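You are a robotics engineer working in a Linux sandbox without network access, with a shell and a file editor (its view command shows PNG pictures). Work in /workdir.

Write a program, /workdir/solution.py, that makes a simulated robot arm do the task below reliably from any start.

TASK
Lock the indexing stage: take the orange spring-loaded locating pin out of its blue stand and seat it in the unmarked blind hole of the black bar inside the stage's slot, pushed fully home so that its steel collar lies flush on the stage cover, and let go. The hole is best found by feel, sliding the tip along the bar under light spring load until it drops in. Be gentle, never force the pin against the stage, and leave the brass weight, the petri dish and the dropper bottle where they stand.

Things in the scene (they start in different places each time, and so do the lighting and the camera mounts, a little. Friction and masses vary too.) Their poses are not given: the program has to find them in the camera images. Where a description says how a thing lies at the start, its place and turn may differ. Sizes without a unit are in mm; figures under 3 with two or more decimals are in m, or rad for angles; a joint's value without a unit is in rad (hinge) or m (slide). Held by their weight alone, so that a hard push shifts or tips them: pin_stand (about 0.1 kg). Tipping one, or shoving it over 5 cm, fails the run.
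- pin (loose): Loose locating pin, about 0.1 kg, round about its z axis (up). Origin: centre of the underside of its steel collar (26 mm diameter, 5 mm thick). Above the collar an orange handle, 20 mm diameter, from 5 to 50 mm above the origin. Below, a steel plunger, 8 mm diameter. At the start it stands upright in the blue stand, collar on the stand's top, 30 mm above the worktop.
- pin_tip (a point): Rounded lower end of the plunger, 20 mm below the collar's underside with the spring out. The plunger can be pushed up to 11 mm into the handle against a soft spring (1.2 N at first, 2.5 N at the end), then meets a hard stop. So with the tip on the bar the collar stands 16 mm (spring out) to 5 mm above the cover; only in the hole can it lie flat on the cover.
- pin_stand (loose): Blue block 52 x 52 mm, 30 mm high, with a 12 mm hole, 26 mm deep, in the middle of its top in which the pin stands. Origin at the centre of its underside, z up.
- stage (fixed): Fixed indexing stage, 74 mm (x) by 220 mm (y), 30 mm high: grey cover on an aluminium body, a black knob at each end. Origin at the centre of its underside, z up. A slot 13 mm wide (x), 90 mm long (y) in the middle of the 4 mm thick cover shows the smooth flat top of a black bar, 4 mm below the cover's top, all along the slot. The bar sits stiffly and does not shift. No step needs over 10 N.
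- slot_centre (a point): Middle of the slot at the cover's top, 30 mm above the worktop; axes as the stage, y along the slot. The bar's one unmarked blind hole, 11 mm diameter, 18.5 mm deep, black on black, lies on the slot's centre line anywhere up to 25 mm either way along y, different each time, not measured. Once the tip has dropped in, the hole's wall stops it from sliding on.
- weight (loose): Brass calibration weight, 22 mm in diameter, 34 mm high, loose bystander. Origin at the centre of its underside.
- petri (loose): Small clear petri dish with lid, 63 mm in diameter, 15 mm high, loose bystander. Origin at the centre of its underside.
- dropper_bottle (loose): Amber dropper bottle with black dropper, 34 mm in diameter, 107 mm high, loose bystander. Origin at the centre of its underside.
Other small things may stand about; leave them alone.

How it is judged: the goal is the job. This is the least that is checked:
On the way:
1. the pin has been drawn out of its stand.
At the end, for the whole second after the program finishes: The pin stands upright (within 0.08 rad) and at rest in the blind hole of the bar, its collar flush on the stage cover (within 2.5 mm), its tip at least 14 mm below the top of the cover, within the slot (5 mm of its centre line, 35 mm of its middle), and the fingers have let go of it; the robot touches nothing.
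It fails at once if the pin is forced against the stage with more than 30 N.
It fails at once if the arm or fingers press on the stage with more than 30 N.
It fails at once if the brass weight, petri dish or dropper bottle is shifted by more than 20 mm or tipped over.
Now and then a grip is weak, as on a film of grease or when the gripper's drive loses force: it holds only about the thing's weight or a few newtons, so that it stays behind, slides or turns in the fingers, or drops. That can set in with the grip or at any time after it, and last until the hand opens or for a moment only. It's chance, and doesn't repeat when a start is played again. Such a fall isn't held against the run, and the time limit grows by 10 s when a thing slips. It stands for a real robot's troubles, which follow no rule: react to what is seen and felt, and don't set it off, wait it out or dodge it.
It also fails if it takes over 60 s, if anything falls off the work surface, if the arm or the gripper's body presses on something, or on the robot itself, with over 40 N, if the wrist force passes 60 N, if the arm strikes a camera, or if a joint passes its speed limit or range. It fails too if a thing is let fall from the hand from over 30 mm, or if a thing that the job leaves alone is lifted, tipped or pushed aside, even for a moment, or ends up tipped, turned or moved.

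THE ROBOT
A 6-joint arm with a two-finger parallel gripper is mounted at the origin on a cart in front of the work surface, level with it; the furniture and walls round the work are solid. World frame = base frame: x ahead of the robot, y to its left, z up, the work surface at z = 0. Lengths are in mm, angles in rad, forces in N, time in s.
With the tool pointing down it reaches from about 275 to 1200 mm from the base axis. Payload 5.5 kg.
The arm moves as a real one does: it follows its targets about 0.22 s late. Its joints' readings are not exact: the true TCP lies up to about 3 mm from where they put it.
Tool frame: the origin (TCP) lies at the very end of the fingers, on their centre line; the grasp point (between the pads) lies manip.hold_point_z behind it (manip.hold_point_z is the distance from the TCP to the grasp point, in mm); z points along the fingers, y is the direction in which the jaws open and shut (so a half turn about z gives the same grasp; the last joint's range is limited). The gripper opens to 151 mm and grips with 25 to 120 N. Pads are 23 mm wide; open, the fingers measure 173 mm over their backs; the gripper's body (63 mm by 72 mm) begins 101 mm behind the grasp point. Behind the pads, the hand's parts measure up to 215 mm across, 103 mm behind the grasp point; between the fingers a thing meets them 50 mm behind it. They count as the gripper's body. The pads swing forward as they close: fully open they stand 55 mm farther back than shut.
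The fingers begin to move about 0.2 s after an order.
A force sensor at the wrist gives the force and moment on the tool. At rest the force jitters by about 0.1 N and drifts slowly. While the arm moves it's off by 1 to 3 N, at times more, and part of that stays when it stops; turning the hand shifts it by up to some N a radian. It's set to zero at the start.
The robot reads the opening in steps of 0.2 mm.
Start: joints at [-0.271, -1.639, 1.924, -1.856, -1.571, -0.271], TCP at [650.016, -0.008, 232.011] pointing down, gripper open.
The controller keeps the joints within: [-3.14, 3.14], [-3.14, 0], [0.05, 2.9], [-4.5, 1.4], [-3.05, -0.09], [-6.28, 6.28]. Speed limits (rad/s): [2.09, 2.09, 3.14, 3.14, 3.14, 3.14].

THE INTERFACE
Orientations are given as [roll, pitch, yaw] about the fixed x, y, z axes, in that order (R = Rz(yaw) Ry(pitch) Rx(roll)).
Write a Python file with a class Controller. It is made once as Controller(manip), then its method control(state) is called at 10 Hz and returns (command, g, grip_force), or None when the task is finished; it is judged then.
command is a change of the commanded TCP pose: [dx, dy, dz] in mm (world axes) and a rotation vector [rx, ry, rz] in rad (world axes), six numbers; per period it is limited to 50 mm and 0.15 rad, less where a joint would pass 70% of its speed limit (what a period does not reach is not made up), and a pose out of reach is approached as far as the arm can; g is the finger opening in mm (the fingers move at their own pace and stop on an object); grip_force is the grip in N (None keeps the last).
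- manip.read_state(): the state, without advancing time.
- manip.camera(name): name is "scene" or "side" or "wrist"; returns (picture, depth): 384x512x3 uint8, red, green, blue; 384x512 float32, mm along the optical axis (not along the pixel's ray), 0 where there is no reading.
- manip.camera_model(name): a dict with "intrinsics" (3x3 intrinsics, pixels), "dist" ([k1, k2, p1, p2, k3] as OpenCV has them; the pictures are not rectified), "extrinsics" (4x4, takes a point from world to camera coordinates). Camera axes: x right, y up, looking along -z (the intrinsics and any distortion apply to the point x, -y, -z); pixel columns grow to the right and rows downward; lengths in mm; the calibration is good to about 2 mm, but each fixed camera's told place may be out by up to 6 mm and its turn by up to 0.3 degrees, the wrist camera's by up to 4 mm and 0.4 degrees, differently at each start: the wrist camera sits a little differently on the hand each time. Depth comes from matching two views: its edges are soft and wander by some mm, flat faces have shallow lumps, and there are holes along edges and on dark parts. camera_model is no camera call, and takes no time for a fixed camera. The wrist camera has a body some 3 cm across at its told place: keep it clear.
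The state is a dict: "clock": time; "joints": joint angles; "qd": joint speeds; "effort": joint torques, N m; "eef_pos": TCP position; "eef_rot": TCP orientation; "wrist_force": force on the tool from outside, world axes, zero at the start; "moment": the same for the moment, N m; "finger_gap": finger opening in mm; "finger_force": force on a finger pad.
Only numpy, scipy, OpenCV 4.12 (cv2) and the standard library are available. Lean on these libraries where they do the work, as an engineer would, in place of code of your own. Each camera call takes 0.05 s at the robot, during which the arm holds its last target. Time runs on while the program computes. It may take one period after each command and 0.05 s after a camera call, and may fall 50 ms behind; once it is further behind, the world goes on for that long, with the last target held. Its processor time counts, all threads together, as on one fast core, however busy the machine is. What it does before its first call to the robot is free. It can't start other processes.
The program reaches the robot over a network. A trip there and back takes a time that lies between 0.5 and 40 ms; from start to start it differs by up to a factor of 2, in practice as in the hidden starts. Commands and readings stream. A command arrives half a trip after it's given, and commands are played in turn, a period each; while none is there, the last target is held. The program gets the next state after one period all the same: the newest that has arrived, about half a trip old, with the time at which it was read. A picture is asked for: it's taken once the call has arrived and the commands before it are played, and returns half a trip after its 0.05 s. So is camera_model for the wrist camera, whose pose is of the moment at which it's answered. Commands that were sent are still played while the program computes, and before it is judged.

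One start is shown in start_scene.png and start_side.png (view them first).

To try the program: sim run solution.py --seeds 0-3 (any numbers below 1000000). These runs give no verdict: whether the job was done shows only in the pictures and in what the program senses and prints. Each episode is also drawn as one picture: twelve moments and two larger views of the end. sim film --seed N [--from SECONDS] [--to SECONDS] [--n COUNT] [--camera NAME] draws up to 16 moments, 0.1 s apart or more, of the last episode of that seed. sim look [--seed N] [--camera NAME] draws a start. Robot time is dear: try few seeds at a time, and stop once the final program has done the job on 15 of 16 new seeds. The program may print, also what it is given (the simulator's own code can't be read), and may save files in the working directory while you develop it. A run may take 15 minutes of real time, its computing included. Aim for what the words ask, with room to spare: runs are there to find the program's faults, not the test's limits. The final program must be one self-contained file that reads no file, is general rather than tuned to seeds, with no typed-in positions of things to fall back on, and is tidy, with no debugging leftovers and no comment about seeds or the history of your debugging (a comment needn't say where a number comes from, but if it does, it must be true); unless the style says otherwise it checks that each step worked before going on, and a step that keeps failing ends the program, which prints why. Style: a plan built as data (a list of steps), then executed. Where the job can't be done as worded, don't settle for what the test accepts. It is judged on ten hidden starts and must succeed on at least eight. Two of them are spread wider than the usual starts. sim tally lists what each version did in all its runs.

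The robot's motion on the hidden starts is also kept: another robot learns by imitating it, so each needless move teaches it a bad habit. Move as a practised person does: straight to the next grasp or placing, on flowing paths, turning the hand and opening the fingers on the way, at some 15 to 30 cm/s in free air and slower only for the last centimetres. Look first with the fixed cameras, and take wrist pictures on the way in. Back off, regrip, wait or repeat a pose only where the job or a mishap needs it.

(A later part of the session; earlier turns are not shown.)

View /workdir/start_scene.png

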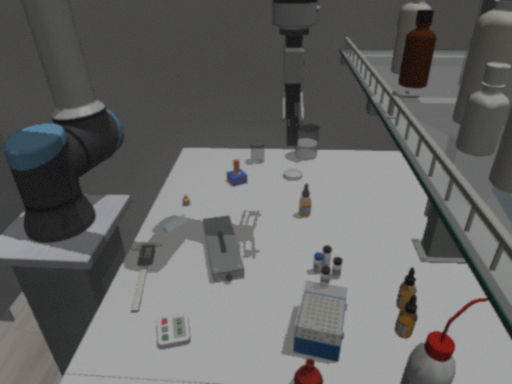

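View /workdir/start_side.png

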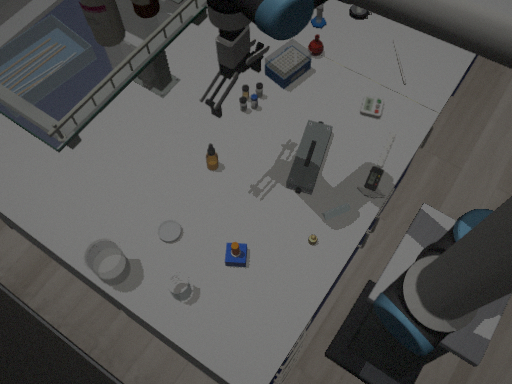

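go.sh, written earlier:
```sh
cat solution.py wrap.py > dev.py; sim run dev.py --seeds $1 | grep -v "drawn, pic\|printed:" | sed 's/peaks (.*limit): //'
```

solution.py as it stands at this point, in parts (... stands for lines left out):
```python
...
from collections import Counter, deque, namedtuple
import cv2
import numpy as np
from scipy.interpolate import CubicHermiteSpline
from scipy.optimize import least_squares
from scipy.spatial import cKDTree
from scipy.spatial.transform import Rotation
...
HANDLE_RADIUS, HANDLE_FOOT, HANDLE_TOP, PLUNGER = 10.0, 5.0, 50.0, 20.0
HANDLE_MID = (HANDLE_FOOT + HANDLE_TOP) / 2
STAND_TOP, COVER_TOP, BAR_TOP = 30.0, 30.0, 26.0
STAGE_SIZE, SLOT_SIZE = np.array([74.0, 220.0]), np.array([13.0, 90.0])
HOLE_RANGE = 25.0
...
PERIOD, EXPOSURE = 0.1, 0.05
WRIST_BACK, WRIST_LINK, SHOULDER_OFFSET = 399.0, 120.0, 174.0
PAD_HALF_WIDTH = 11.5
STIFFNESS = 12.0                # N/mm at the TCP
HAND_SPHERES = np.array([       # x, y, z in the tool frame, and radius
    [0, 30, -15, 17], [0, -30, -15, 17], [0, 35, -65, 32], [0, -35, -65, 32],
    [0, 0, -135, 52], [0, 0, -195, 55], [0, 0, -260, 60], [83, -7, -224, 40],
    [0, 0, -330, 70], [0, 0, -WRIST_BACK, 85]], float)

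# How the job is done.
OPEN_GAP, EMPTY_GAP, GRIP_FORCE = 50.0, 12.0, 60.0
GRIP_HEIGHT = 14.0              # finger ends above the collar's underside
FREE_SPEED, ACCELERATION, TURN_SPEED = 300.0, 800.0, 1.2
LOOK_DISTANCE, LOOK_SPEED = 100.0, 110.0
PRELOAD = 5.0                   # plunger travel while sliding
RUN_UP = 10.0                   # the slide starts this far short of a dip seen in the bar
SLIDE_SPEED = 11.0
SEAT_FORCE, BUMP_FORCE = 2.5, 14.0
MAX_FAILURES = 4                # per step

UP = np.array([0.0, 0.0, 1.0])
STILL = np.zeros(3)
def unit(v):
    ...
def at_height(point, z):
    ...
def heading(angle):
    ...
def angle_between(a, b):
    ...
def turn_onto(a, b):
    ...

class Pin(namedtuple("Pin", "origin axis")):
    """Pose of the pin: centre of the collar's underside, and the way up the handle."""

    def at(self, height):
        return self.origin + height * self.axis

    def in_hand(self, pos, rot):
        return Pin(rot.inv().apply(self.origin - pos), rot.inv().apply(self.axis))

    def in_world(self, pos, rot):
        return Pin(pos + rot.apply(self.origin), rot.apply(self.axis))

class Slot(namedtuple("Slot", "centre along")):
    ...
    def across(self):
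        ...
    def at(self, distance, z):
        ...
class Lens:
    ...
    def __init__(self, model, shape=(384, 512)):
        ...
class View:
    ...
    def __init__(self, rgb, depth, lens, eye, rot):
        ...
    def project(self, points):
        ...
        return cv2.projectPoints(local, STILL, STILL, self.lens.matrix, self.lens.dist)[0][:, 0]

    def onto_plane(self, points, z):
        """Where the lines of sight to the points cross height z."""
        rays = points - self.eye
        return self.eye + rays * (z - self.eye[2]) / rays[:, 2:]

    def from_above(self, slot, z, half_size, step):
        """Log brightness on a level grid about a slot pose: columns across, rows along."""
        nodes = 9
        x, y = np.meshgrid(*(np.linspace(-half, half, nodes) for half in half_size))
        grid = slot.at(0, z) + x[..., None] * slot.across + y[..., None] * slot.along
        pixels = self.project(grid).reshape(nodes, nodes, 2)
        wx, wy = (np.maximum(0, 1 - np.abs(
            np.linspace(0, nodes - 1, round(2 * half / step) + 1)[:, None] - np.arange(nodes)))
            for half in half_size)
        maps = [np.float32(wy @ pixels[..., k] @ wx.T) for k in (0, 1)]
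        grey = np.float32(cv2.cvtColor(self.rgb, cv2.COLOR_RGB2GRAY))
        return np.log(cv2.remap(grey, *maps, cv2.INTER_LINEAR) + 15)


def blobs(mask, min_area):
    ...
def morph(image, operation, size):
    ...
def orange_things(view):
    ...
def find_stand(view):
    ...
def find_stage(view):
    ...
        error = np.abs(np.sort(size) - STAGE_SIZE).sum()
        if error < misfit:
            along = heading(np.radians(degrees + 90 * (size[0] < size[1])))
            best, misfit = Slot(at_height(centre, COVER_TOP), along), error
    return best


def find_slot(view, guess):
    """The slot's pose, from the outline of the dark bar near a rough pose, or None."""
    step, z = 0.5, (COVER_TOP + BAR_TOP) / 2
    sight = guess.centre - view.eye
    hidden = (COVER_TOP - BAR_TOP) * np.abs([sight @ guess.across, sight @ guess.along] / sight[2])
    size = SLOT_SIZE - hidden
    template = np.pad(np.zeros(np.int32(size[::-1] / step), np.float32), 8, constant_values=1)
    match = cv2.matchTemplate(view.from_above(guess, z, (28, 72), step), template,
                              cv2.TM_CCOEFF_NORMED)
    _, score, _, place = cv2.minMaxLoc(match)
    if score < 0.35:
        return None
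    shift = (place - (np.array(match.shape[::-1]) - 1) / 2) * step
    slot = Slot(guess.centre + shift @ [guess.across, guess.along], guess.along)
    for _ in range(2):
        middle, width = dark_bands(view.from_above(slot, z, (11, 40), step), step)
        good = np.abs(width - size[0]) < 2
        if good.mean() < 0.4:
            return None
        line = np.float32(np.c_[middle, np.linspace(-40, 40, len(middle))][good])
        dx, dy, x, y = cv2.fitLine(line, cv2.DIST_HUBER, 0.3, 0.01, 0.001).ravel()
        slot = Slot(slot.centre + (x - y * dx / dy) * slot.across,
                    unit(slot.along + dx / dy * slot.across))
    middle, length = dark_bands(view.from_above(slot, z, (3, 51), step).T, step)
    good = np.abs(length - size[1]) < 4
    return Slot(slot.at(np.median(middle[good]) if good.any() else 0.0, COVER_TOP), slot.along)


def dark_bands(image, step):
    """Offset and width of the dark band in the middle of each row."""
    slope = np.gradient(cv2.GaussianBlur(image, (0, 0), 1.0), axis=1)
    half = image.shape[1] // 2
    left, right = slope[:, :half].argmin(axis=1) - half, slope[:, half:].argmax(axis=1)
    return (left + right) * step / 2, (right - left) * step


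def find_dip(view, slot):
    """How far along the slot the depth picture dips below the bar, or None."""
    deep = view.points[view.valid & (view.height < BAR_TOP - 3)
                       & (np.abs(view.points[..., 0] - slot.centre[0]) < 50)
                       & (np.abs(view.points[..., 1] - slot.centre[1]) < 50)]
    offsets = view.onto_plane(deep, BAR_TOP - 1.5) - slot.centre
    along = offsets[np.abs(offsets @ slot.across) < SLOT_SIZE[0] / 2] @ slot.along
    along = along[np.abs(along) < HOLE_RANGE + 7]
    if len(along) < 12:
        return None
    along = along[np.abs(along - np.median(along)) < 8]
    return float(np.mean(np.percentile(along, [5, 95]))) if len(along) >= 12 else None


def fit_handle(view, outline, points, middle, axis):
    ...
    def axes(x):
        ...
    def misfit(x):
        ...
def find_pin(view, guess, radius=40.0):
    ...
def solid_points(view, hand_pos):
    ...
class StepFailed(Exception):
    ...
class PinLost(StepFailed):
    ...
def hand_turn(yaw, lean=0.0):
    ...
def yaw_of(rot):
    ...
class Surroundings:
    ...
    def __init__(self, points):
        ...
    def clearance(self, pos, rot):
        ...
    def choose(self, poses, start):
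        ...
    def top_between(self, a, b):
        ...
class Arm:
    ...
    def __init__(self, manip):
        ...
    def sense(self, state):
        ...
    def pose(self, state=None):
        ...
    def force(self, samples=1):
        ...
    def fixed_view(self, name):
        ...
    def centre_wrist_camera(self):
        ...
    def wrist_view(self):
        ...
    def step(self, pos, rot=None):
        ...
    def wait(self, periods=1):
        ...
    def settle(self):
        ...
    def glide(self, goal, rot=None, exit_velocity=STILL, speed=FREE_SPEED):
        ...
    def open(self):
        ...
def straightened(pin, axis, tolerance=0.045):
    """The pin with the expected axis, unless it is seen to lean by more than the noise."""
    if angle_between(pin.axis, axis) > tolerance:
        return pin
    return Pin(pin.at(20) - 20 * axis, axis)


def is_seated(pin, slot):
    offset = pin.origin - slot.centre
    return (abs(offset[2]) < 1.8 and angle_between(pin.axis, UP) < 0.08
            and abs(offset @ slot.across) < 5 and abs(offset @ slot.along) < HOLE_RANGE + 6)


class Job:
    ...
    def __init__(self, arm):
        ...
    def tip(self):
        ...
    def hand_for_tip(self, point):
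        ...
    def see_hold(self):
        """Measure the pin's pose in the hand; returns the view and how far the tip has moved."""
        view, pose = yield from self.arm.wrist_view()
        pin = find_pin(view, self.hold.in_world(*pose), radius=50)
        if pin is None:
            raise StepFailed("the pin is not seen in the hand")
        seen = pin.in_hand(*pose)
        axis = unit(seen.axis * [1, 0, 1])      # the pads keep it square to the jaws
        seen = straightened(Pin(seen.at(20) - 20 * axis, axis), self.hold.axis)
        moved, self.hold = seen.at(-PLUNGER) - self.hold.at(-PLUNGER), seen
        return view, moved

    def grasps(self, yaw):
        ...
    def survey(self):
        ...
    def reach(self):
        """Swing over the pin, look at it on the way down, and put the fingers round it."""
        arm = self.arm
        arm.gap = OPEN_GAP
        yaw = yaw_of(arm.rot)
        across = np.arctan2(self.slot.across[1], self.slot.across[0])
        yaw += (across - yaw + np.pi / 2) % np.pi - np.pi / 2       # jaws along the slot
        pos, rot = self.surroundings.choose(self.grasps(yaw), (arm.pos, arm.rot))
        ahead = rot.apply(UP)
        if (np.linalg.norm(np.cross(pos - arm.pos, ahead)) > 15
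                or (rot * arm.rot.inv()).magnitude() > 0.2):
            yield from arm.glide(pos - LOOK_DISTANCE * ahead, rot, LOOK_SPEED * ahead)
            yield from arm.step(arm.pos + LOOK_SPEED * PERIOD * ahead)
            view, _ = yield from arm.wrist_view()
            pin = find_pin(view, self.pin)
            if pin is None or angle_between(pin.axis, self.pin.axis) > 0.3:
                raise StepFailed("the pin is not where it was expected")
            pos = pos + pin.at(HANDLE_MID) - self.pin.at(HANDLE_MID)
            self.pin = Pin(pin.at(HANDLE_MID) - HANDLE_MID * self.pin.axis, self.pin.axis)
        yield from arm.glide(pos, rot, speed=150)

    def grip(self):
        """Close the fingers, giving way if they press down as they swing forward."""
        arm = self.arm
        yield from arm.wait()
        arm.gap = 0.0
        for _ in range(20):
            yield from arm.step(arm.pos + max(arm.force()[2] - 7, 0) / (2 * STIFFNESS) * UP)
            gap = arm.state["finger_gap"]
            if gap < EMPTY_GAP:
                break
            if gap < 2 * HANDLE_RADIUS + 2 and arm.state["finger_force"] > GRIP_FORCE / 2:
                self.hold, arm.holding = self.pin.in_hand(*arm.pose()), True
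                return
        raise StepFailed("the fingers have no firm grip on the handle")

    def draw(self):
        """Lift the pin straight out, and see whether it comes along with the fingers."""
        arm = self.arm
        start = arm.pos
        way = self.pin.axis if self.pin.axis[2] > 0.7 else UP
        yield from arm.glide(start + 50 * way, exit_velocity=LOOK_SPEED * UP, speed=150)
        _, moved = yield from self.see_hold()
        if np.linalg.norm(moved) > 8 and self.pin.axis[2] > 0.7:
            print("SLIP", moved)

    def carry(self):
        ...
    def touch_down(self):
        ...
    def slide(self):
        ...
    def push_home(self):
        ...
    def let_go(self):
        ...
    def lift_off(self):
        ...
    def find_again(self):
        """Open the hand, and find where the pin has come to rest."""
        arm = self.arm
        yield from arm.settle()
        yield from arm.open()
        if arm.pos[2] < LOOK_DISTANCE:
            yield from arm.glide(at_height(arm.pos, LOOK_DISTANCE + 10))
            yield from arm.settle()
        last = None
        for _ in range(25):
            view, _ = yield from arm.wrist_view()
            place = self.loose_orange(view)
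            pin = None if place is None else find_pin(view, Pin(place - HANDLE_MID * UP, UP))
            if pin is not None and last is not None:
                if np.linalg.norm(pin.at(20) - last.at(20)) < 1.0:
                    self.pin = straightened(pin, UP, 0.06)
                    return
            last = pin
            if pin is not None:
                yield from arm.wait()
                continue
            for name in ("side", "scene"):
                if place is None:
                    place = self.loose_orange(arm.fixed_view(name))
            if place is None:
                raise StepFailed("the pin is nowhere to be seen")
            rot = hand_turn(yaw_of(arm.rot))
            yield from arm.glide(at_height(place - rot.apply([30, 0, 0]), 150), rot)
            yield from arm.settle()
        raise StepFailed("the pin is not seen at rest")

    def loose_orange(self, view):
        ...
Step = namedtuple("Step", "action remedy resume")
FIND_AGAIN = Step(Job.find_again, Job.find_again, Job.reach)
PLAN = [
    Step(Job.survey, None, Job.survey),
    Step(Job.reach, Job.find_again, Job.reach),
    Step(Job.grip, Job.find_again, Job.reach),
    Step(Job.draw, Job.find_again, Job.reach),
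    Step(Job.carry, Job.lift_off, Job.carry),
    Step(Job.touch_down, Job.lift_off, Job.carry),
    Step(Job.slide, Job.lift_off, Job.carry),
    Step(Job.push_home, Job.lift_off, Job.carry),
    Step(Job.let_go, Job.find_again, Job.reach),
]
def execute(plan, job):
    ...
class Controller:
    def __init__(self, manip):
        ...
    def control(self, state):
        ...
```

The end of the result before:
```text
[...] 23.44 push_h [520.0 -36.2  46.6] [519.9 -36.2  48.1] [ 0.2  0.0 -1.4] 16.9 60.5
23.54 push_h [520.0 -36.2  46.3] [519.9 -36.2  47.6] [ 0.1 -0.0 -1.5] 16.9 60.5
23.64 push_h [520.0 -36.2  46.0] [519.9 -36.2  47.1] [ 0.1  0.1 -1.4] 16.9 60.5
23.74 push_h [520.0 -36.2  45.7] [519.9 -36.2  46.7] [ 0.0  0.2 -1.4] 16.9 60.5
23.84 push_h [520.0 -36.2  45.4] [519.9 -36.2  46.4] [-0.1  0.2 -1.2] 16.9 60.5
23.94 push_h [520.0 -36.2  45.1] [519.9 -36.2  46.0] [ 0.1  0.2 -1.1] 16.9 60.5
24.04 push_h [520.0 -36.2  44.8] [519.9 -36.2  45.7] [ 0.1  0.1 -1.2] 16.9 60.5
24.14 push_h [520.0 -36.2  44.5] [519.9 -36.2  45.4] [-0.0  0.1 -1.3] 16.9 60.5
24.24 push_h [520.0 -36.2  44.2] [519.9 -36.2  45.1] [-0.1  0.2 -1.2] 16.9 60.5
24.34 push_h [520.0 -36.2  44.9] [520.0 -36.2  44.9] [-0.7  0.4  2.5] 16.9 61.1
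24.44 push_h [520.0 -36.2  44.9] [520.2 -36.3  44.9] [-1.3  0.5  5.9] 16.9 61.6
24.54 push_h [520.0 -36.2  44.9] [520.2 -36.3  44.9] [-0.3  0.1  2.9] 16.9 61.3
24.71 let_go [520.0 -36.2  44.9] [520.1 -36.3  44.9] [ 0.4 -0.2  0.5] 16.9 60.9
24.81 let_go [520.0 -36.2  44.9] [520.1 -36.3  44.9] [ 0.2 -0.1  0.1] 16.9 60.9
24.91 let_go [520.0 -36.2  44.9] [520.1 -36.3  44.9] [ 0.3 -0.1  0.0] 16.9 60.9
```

```bash
cd /workdir; cat > t2.py <<'E'
from solution import *
import pickle,sys
np.set_printoptions(precision=2,suppress=True,linewidth=170)
def load(k):
    log,vs=pickle.load(open(f'data/r{k}.pkl','rb'))
    return log,[(n,t,View(rgb,d,Lens(m),e,Rotation.from_matrix(r))) for n,t,rgb,d,m,e,r in vs]
if __name__=='__main__':
    log,vs=load(sys.argv[1]);g=find_stage(vs[0][2]);print(g);ims=[]
    for n,t,v in vs:
        if n=='carry':
            s=find_slot(v,g);print(t,s,s and find_dip(v,s),find_stage(v))
            c=cv2.applyColorMap(np.clip((v.height-5)*255/35,0,255).astype(np.uint8),cv2.COLORMAP_TURBO)
            ims.append(np.hstack([cv2.resize(x[110:250,130:390],None,fx=3,fy=3,interpolation=0) for x in ((255*(v.rgb/255.)**.5).astype(np.uint8)[...,::-1],c)]))
    cv2.imwrite('a.png',np.vstack(ims))
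E
python3 t2.py 66431
```

View /workdir/a.png

```text
Slot(centre=array([517.65, -11.82,  30.  ]), along=array([-0.09,  1.  ,  0.  ]))
5.325 Slot(centre=array([517.17,  -4.83,  30.  ]), along=array([-0.07,  1.  ,  0.  ])) -30.644920300219155 Slot(centre=array([517.67, -20.67,  30.  ]), along=array([-0.07,  1.  ,  0.  ]))
9.4583 Slot(centre=array([517.63,  -8.31,  30.  ]), along=array([-0.08,  1.  ,  0.  ])) -28.80241296399697 Slot(centre=array([517.99, -18.88,  30.  ]), along=array([-0.07,  1.  ,  0.  ]))
14.4417 Slot(centre=array([517.55, -10.32,  30.  ]), along=array([-0.07,  1.  ,  0.  ])) -27.719635114678454 Slot(centre=array([517.66, -18.94,  30.  ]), along=array([-0.07,  1.  ,  0.  ]))
```

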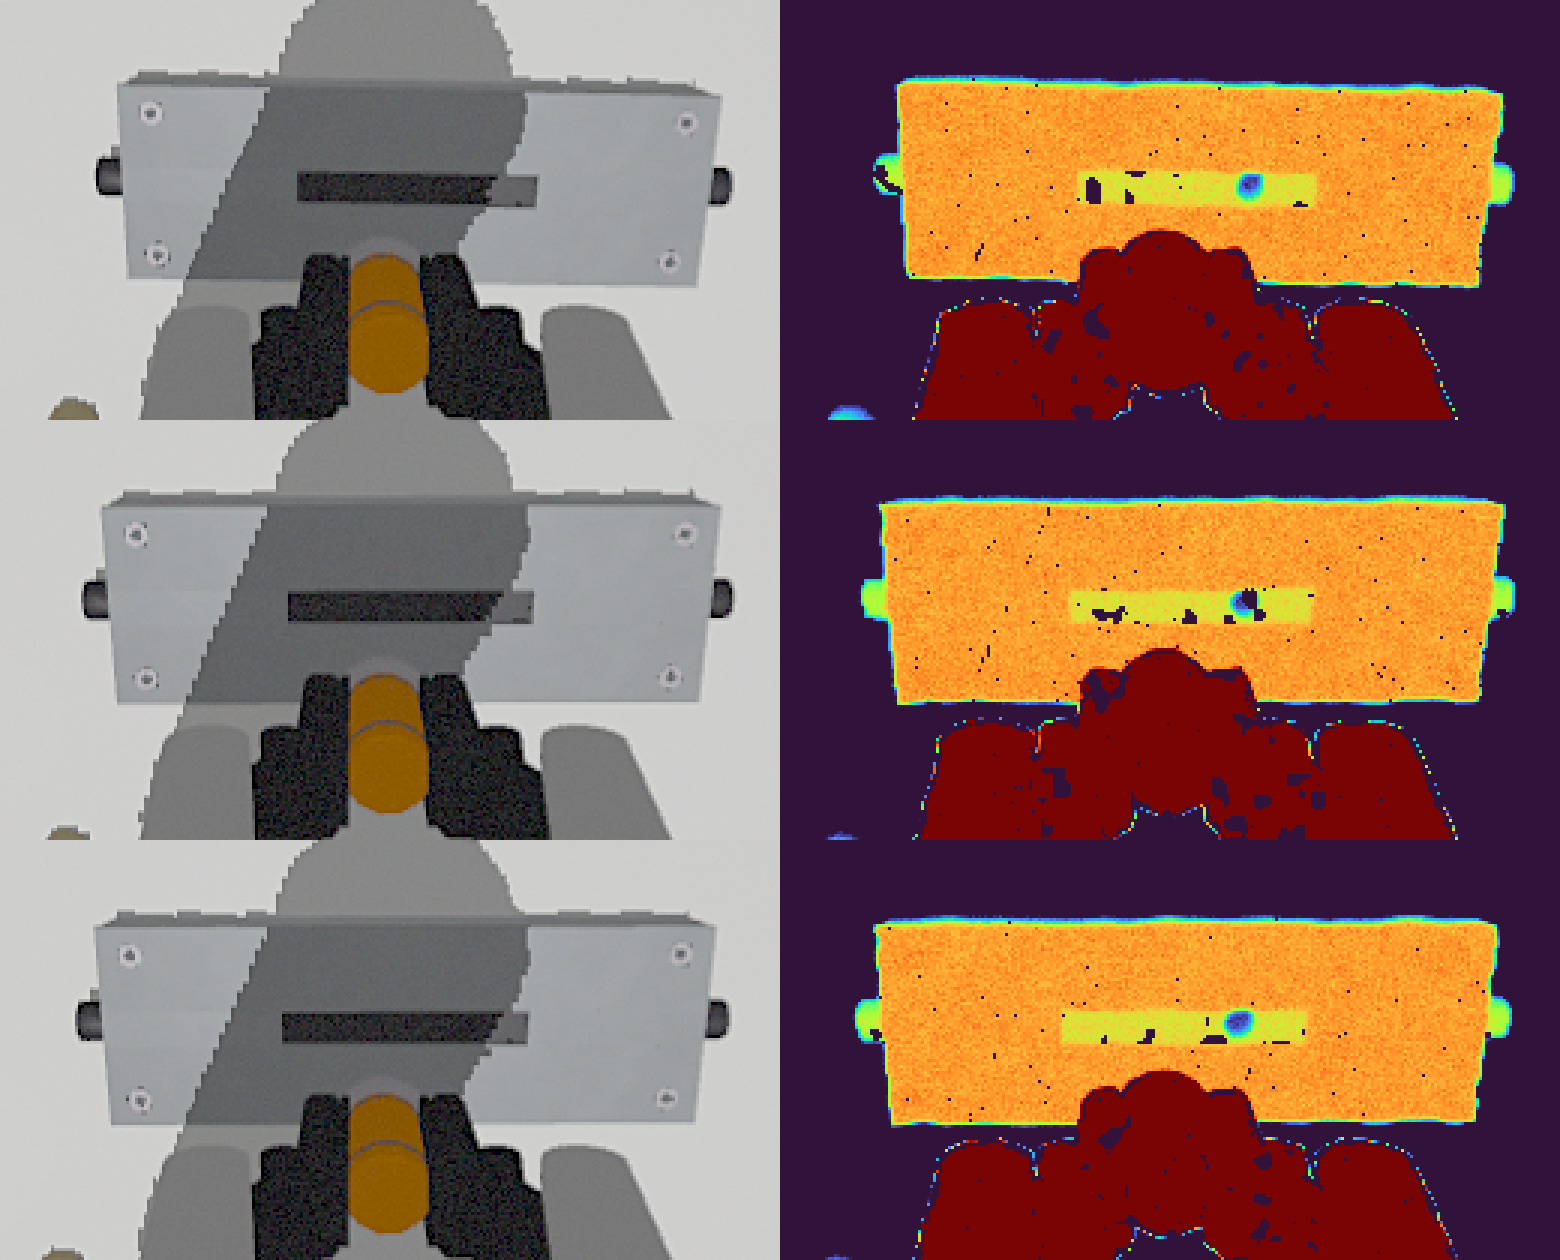

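```bash
cd /workdir; cat > ed.py <<'E'
def edit(*pairs):
    s=open('solution.py').read()
    for a,b in pairs:
        if isinstance(a,tuple):
            i=s.index(a[0]);j=s.index(a[1],i);s=s[:i]+b+s[j:]
        else:
            assert a in s,a
            s=s.replace(a,b)
    open('solution.py','w').write(s)
E
python3 - <<'E'
from ed import edit
edit(('''def from_above(self, slot, z, half_size, step):
        """Log brightness on a level grid about a slot pose: columns across, rows along."""
        nodes = 9
''','''def from_above(self, image, slot, half_size, step):
        """An image on a level grid half way down the slot: columns across it, rows along it."""
        nodes, z = 9, (COVER_TOP + BAR_TOP) / 2
'''),
('''        grey = np.float32(cv2.cvtColor(self.rgb, cv2.COLOR_RGB2GRAY))
        return np.log(cv2.remap(grey, *maps, cv2.INTER_LINEAR) + 15)
''','''        return cv2.remap(np.float32(image), *maps, cv2.INTER_LINEAR)
'''),
(('def find_slot','def find_dip'),'''def find_slot(view, guess):
    """The slot's pose in a wrist picture, near a rough pose, or None.

    Depth, which shadows do not disturb, finds it; brightness gives sharper long edges.
    """
    step = 0.5
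    sight = guess.centre - view.eye
    hidden = (COVER_TOP - BAR_TOP) * np.abs([sight @ guess.across, sight @ guess.along] / sight[2])
    size = SLOT_SIZE - hidden
    relief = view.height - (COVER_TOP + BAR_TOP) / 2
    relief = np.where((relief > -23) & (relief < 8), np.clip(relief, -2, 2), 0)
    template = np.pad(np.zeros(np.int32(size[::-1] / step), np.float32), 10, constant_values=1)
    match = cv2.matchTemplate(view.from_above(relief, guess, (28, 72), step), template,
                              cv2.TM_CCOEFF_NORMED)
    _, score, _, place = cv2.minMaxLoc(match)
    if score < 0.5:
        return None
    shift = (place - (np.array(match.shape[::-1]) - 1) / 2) * step
    slot = Slot(guess.centre + shift @ [guess.across, guess.along], guess.along)
    brightness = np.log(np.float32(cv2.cvtColor(view.rgb, cv2.COLOR_RGB2GRAY)) + 15)
    found = None
    for image in (relief, brightness):
        middle, width = low_bands(view.from_above(image, slot, (10, 42), step), step)
        good = (np.abs(width - size[0]) < 1.6) & (np.abs(middle) < 2.5)
        if good.mean() > 0.4:
            line = np.float32(np.c_[middle, np.linspace(-42, 42, len(middle))][good])
            dx, dy, x, y = cv2.fitLine(line, cv2.DIST_HUBER, 0.3, 0.01, 0.001).ravel()
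            found = slot = Slot(slot.centre + (x - y * dx / dy) * slot.across,
                                unit(slot.along + dx / dy * slot.across))
    return found


def low_bands(image, step):
    """Offset and width of the band of low values in the middle of each row."""
    slope = np.gradient(cv2.GaussianBlur(image, (0, 0), 1.0), axis=1)
    half = image.shape[1] // 2
    left, right = slope[:, :half].argmin(axis=1) - half, slope[:, half:].argmax(axis=1)
    return (left + right) * step / 2, (right - left) * step


'''),
("50.0, 12.0, 60.0","50.0, 12.0, 50.0"),
("LOOK_SPEED = 100.0, 110.0","LOOK_SPEED = 88.0, 80.0"),
("Pin(pin.at(20) - 20 * axis, axis)","pin.turned_to(axis)"),
("""        axis = unit(seen.axis * [1, 0, 1])      # the pads keep it square to the jaws
        seen = straightened(Pin(seen.at(20) - 20 * axis, axis), self.hold.axis)
""","""        seen = seen.turned_to(unit(seen.axis * [1, 0, 1]))      # the pads keep it square to them
        seen = straightened(seen, self.hold.axis)
"""),
("Pin(pin.at(HANDLE_MID) - HANDLE_MID * self.pin.axis, self.pin.axis)","pin.turned_to(self.pin.axis)"),
("pin.at(20) - last.at(20)","pin.at(HANDLE_MID) - last.at(HANDLE_MID)"),
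("    def in_hand(",'''    def turned_to(self, axis):
        """Turned about the handle's middle, which is the best measured point."""
        return Pin(self.at(HANDLE_MID) - HANDLE_MID * axis, axis)

    def in_hand('''),
("angle_between(pin.axis, UP) < 0.08","angle_between(pin.axis, UP) < 0.1"),
("""            yield from arm.step(arm.pos + max(arm.force()[2] - 7, 0) / (2 * STIFFNESS) * UP)
""","""            rise = 0.15 + max(arm.force()[2] - 5, 0) / (2 * STIFFNESS)
            yield from arm.step(arm.pos + rise * UP)
"""),
("""        if np.linalg.norm(moved) > 8 and self.pin.axis[2] > 0.7:
            print("SLIP", moved)
""",""),
("        return view, moved\n","        print('HOLD', seen.origin, seen.axis, moved, round(self.arm.state['finger_force']))\n        return view, moved\n"),
)
E
python3 t2.py 66431; sh go.sh 3-12
```

```text
Slot(centre=array([517.65, -11.82,  30.  ]), along=array([-0.09,  1.  ,  0.  ]))
5.325 Slot(centre=array([518.14, -19.3 ,  30.  ]), along=array([-0.07,  1.  ,  0.  ])) -20.171173403211213 Slot(centre=array([517.67, -20.67,  30.  ]), along=array([-0.07,  1.  ,  0.  ]))
9.4583 Slot(centre=array([518.4 , -19.28,  30.  ]), along=array([-0.07,  1.  ,  0.  ])) -19.967893133716952 Slot(centre=array([517.99, -18.88,  30.  ]), along=array([-0.07,  1.  ,  0.  ]))
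14.4417 Slot(centre=array([518.09, -18.8 ,  30.  ]), along=array([-0.07,  1.  ,  0.  ])) -20.34892684386159 Slot(centre=array([517.66, -18.94,  30.  ]), along=array([-0.07,  1.  ,  0.  ]))
seed 3: ran (11.47 s, 0.05 s of it while the program computed)
  {'wrist_N': 8.87, 'joint_speed': 0.23}
    HOLD [-0.17  1.35 14.96] [ 0.  0. -1.] [0.28 1.35 0.03] 50
    HOLD [-0.45  1.63 15.  ] [ 0.  0. -1.] [-0.28  0.28  0.04] 50
    DROP True False 18.27141837632663 20.669648042222136 [ 0.31 -0.82 -1.67]
    HOLD [-0.55  1.6  15.32] [ 0.  0. -1.] [-0.1  -0.02  0.32] 51
    SEAT Pin(origin=array([519.56, -38.55,  30.02]), axis=array([-0.,  0.,  1.])) 44.997710121686175 [519.95 -36.9   45.34]
    END Pin(origin=array([517.99, -38.98,  29.99]), axis=array([0.04, 0.01, 1.  ]))
    The pin is seated and released.
    KEY 66431 reach@0.1 grip@2.5 draw@3.1 carry@3.8 touch_down@5.3 slide@6.5 push_home@7.5 let_go@9.1 end@10.2
seed 4: ran (11.77 s, 0.05 s of it while the program computed)
  {'wrist_N': 9.54, 'joint_speed': 0.23}
    HOLD [ 0.28  0.86 15.9 ] [ 0. -0. -1.] [0.72 0.66 0.96] 50
    HOLD [ 0.18  1.27 14.45] [ 0. -0. -1.] [-0.1   0.41 -1.45] 50
    DROP True False 4.273320839388083 5.719744589933863 [ 0.03 -0.08 -1.92]
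    HOLD [ 0.18  1.2  14.42] [ 0. -0. -1.] [-0.01 -0.07 -0.03] 50
    SEAT Pin(origin=array([592.9 ,  20.9 ,  30.23]), axis=array([-0.,  0.,  1.])) 44.44554235277855 [593.18  22.08  44.65]
    END Pin(origin=array([592.09,  20.91,  30.16]), axis=array([0.02, 0.  , 1.  ]))
    The pin is seated and released.
    KEY 90975 reach@0.1 grip@2.7 draw@3.3 carry@4.0 touch_down@5.5 slide@6.7 push_home@7.8 let_go@9.4 end@10.5
seed 5: ran (11.57 s, 0.05 s of it while the program computed)
  {'wrist_N': 9.24, 'joint_speed': 0.24}
    HOLD [ 0.6   0.68 14.84] [ 0. -0. -1.] [ 1.03  0.64 -0.08] 50
    HOLD [ 0.09  1.   15.41] [ 0. -0. -1.] [-0.51  0.31  0.56] 50
    DROP True False 20.76052744082147 22.185310947351073 [-0.16 -0.39 -1.6 ]
    HOLD [ 0.03  0.99 15.01] [ 0. -0. -1.] [-0.06 -0.01 -0.4 ] 50
    SEAT Pin(origin=array([ 526.07, -146.32,   30.03]), axis=array([-0.,  0.,  1.])) 45.4054929553667 [ 526.23 -145.35   45.03]
    END Pin(origin=array([ 525.32, -146.5 ,   29.9 ]), axis=array([ 0.02, -0.  ,  1.  ]))
    The pin is seated and released.
    KEY 86767 reach@0.1 grip@2.3 draw@2.9 carry@3.6 touch_down@5.1 slide@6.3 push_home@7.4 let_go@9.2 end@10.3
seed 6: ran (13.46 s, 0.05 s of it while the program computed)
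  {'wrist_N': 8.4, 'joint_speed': 0.28}
    HOLD [ 0.12  0.96 15.77] [ 0. -0. -1.] [0.51 0.74 0.86] 50
    HOLD [-0.53  1.68 15.83] [ 0. -0. -1.] [-0.65  0.72  0.06] 50
    DROP True False 23.13918814064049 24.53445068808918 [ 0.12 -0.31 -1.89]
    HOLD [-0.54  1.62 15.41] [ 0. -0. -1.] [-0.01 -0.06 -0.43] 50
    SEAT Pin(origin=array([508.83, -65.  ,  29.95]), axis=array([-0.,  0.,  1.])) 45.832863895638184 [509.55 -63.46  45.35]
    END Pin(origin=array([507.7 , -64.93,  29.81]), axis=array([ 0.03, -0.  ,  1.  ]))
    The pin is seated and released.
    KEY 76356 reach@0.1 grip@3.2 draw@3.8 carry@4.5 touch_down@7.0 slide@8.2 push_home@9.3 let_go@11.1 end@12.2
seed 7: ran (12.46 s, 0.05 s of it while the program computed)
  {'wrist_N': 9.34, 'joint_speed': 0.17}
    HOLD [ 0.36  0.82 16.07] [ 0. -0. -1.] [0.8  0.76 1.17] 50
    HOLD [ 0.35  1.   13.98] [ 0. -0. -1.] [-0.01  0.18 -2.09] 50
    DROP True False 7.5258030953465145 11.03670976833364 [-0.22 -1.31 -1.58]
    HOLD [ 0.05  1.06 14.65] [ 0. -0. -1.] [-0.3   0.07  0.67] 51
    SEAT Pin(origin=array([529.04, -51.54,  30.02]), axis=array([-0.,  0.,  1.])) 43.97582389450954 [529.25 -50.49  44.67]
    END Pin(origin=array([528.02, -51.44,  30.1 ]), axis=array([ 0.03, -0.  ,  1.  ]))
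    The pin is seated and released.
    KEY 31390 reach@0.1 grip@2.6 draw@3.2 carry@3.9 touch_down@5.2 slide@6.4 push_home@7.3 let_go@10.1 end@11.2
seed 8: ran (11.57 s, 0.05 s of it while the program computed)
  {'wrist_N': 8.79, 'joint_speed': 0.21}
    HOLD [-0.18  0.55 16.08] [ 0.  0. -1.] [0.27 0.74 1.17] 50
    HOLD [-0.59  0.67 14.22] [ 0.  0. -1.] [-0.41  0.12 -1.86] 50
    DROP True False 18.157066774468916 18.453071308738057 [-0.06  0.38 -1.9 ]
    HOLD [-0.6   0.64 14.8 ] [ 0.  0. -1.] [-0.   -0.02  0.58] 51
    SEAT Pin(origin=array([522.94, -26.32,  30.06]), axis=array([-0., -0.,  1.])) 44.220949897213785 [523.3  -25.53  44.87]
    END Pin(origin=array([521.55, -26.81,  30.01]), axis=array([0.04, 0.01, 1.  ]))
    The pin is seated and released.
    KEY 7946 reach@0.1 grip@2.6 draw@3.2 carry@3.9 touch_down@5.3 slide@6.5 push_home@7.7 let_go@9.2 end@10.3
seed 9: ran (11.86 s, 0.05 s of it while the program computed)
  {'wrist_N': 8.61, 'joint_speed': 0.23}
    HOLD [ 4.84  1.03 16.33] [ 0.  0. -1.] [5.33 1.19 1.41] 50
    HOLD [ 4.34  1.19 14.67] [ 0.  0. -1.] [-0.5   0.16 -1.66] 50
    DROP True False 9.839086591130988 11.158484922224451 [ 0.24 -0.07 -2.03]
    HOLD [ 4.21  1.13 15.21] [ 0.  0. -1.] [-0.13 -0.06  0.54] 51
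    SEAT Pin(origin=array([ 571.93, -112.08,   30.09]), axis=array([-0., -0.,  1.])) 44.669404566688854 [ 567.56 -112.2    45.3 ]
    END Pin(origin=array([ 570.88, -112.52,   29.98]), axis=array([0.03, 0.01, 1.  ]))
    The pin is seated and released.
    KEY 60310 reach@0.1 grip@2.6 draw@3.2 carry@3.9 touch_down@5.7 slide@6.9 push_home@8.0 let_go@9.5 end@10.6
seed 10: ran (11.97 s, 0.05 s of it while the program computed)
  {'wrist_N': 9.36, 'joint_speed': 0.24}
    HOLD [ 0.41  1.08 15.05] [ 0. -0. -1.] [0.86 0.92 0.12] 50
    HOLD [-0.01  1.53 14.5 ] [ 0. -0. -1.] [-0.41  0.44 -0.56] 50
    DROP True False 0.005290233249455817 0.3273267770023782 [-0.06 -0.   -1.59]
    HOLD [ 0.03  1.52 14.82] [ 0. -0. -1.] [ 0.04 -0.    0.33] 50
    SEAT Pin(origin=array([495.22, -36.7 ,  29.82]), axis=array([-0.,  0.,  1.])) 44.49521714207996 [495.68 -35.25  44.65]
    END Pin(origin=array([493.99, -36.53,  29.81]), axis=array([ 0.03, -0.01,  1.  ]))
    The pin is seated and released.
    KEY 89057 reach@0.1 grip@2.8 draw@3.4 carry@4.1 touch_down@5.6 slide@6.8 push_home@8.0 let_go@9.6 end@10.7
seed 11: ran (11.67 s, 0.05 s of it while the program computed)
  {'wrist_N': 8.27, 'joint_speed': 0.23}
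    HOLD [ 0.84 -0.31 15.8 ] [ 0. -0. -1.] [ 1.28 -0.48  0.9 ] 50
    HOLD [ 0.57  0.08 14.55] [ 0. -0. -1.] [-0.27  0.39 -1.24] 50
    DROP True False 15.816192066220221 17.235637401691875 [-0.   -0.38 -1.95]
    HOLD [ 0.53 -0.02 14.38] [ 0. -0. -1.] [-0.04 -0.1  -0.18] 50
    SEAT Pin(origin=array([ 561.32, -192.87,   30.08]), axis=array([-0.,  0.,  1.])) 44.5536729813268 [ 560.82 -192.65   44.46]
    END Pin(origin=array([ 559.77, -192.35,   29.97]), axis=array([ 0.03, -0.02,  1.  ]))
    The pin is seated and released.
    KEY 61969 reach@0.1 grip@2.3 draw@2.9 carry@3.6 touch_down@5.3 slide@6.5 push_home@7.6 let_go@9.3 end@10.4
seed 12: ran (13.27 s, 0.05 s of it while the program computed)
  {'wrist_N': 9.68, 'joint_speed': 0.27}
    HOLD [ 0.35  0.9  15.89] [ 0. -0. -1.] [0.69 0.61 0.96] 50
    HOLD [ 0.02  1.61 14.3 ] [ 0. -0. -1.] [-0.34  0.72 -1.59] 50
    DROP True False 5.753906574926024 8.293075886613469 [ 0.03 -0.26 -1.83]
    HOLD [-0.22  1.62 14.71] [ 0. -0. -1.] [-0.23  0.01  0.4 ] 50
    SEAT Pin(origin=array([ 559.68, -116.62,   30.17]), axis=array([-0.,  0.,  1.])) 44.30288865874325 [ 560.39 -115.15   44.87]
    END Pin(origin=array([ 559.16, -116.54,   29.83]), axis=array([ 0.02, -0.  ,  1.  ]))
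    The pin is seated and released.
    KEY 85482 reach@0.1 grip@3.3 draw@3.9 carry@4.6 touch_down@7.2 slide@8.4 push_home@9.4 let_go@10.9 end@12.0
10 run
```

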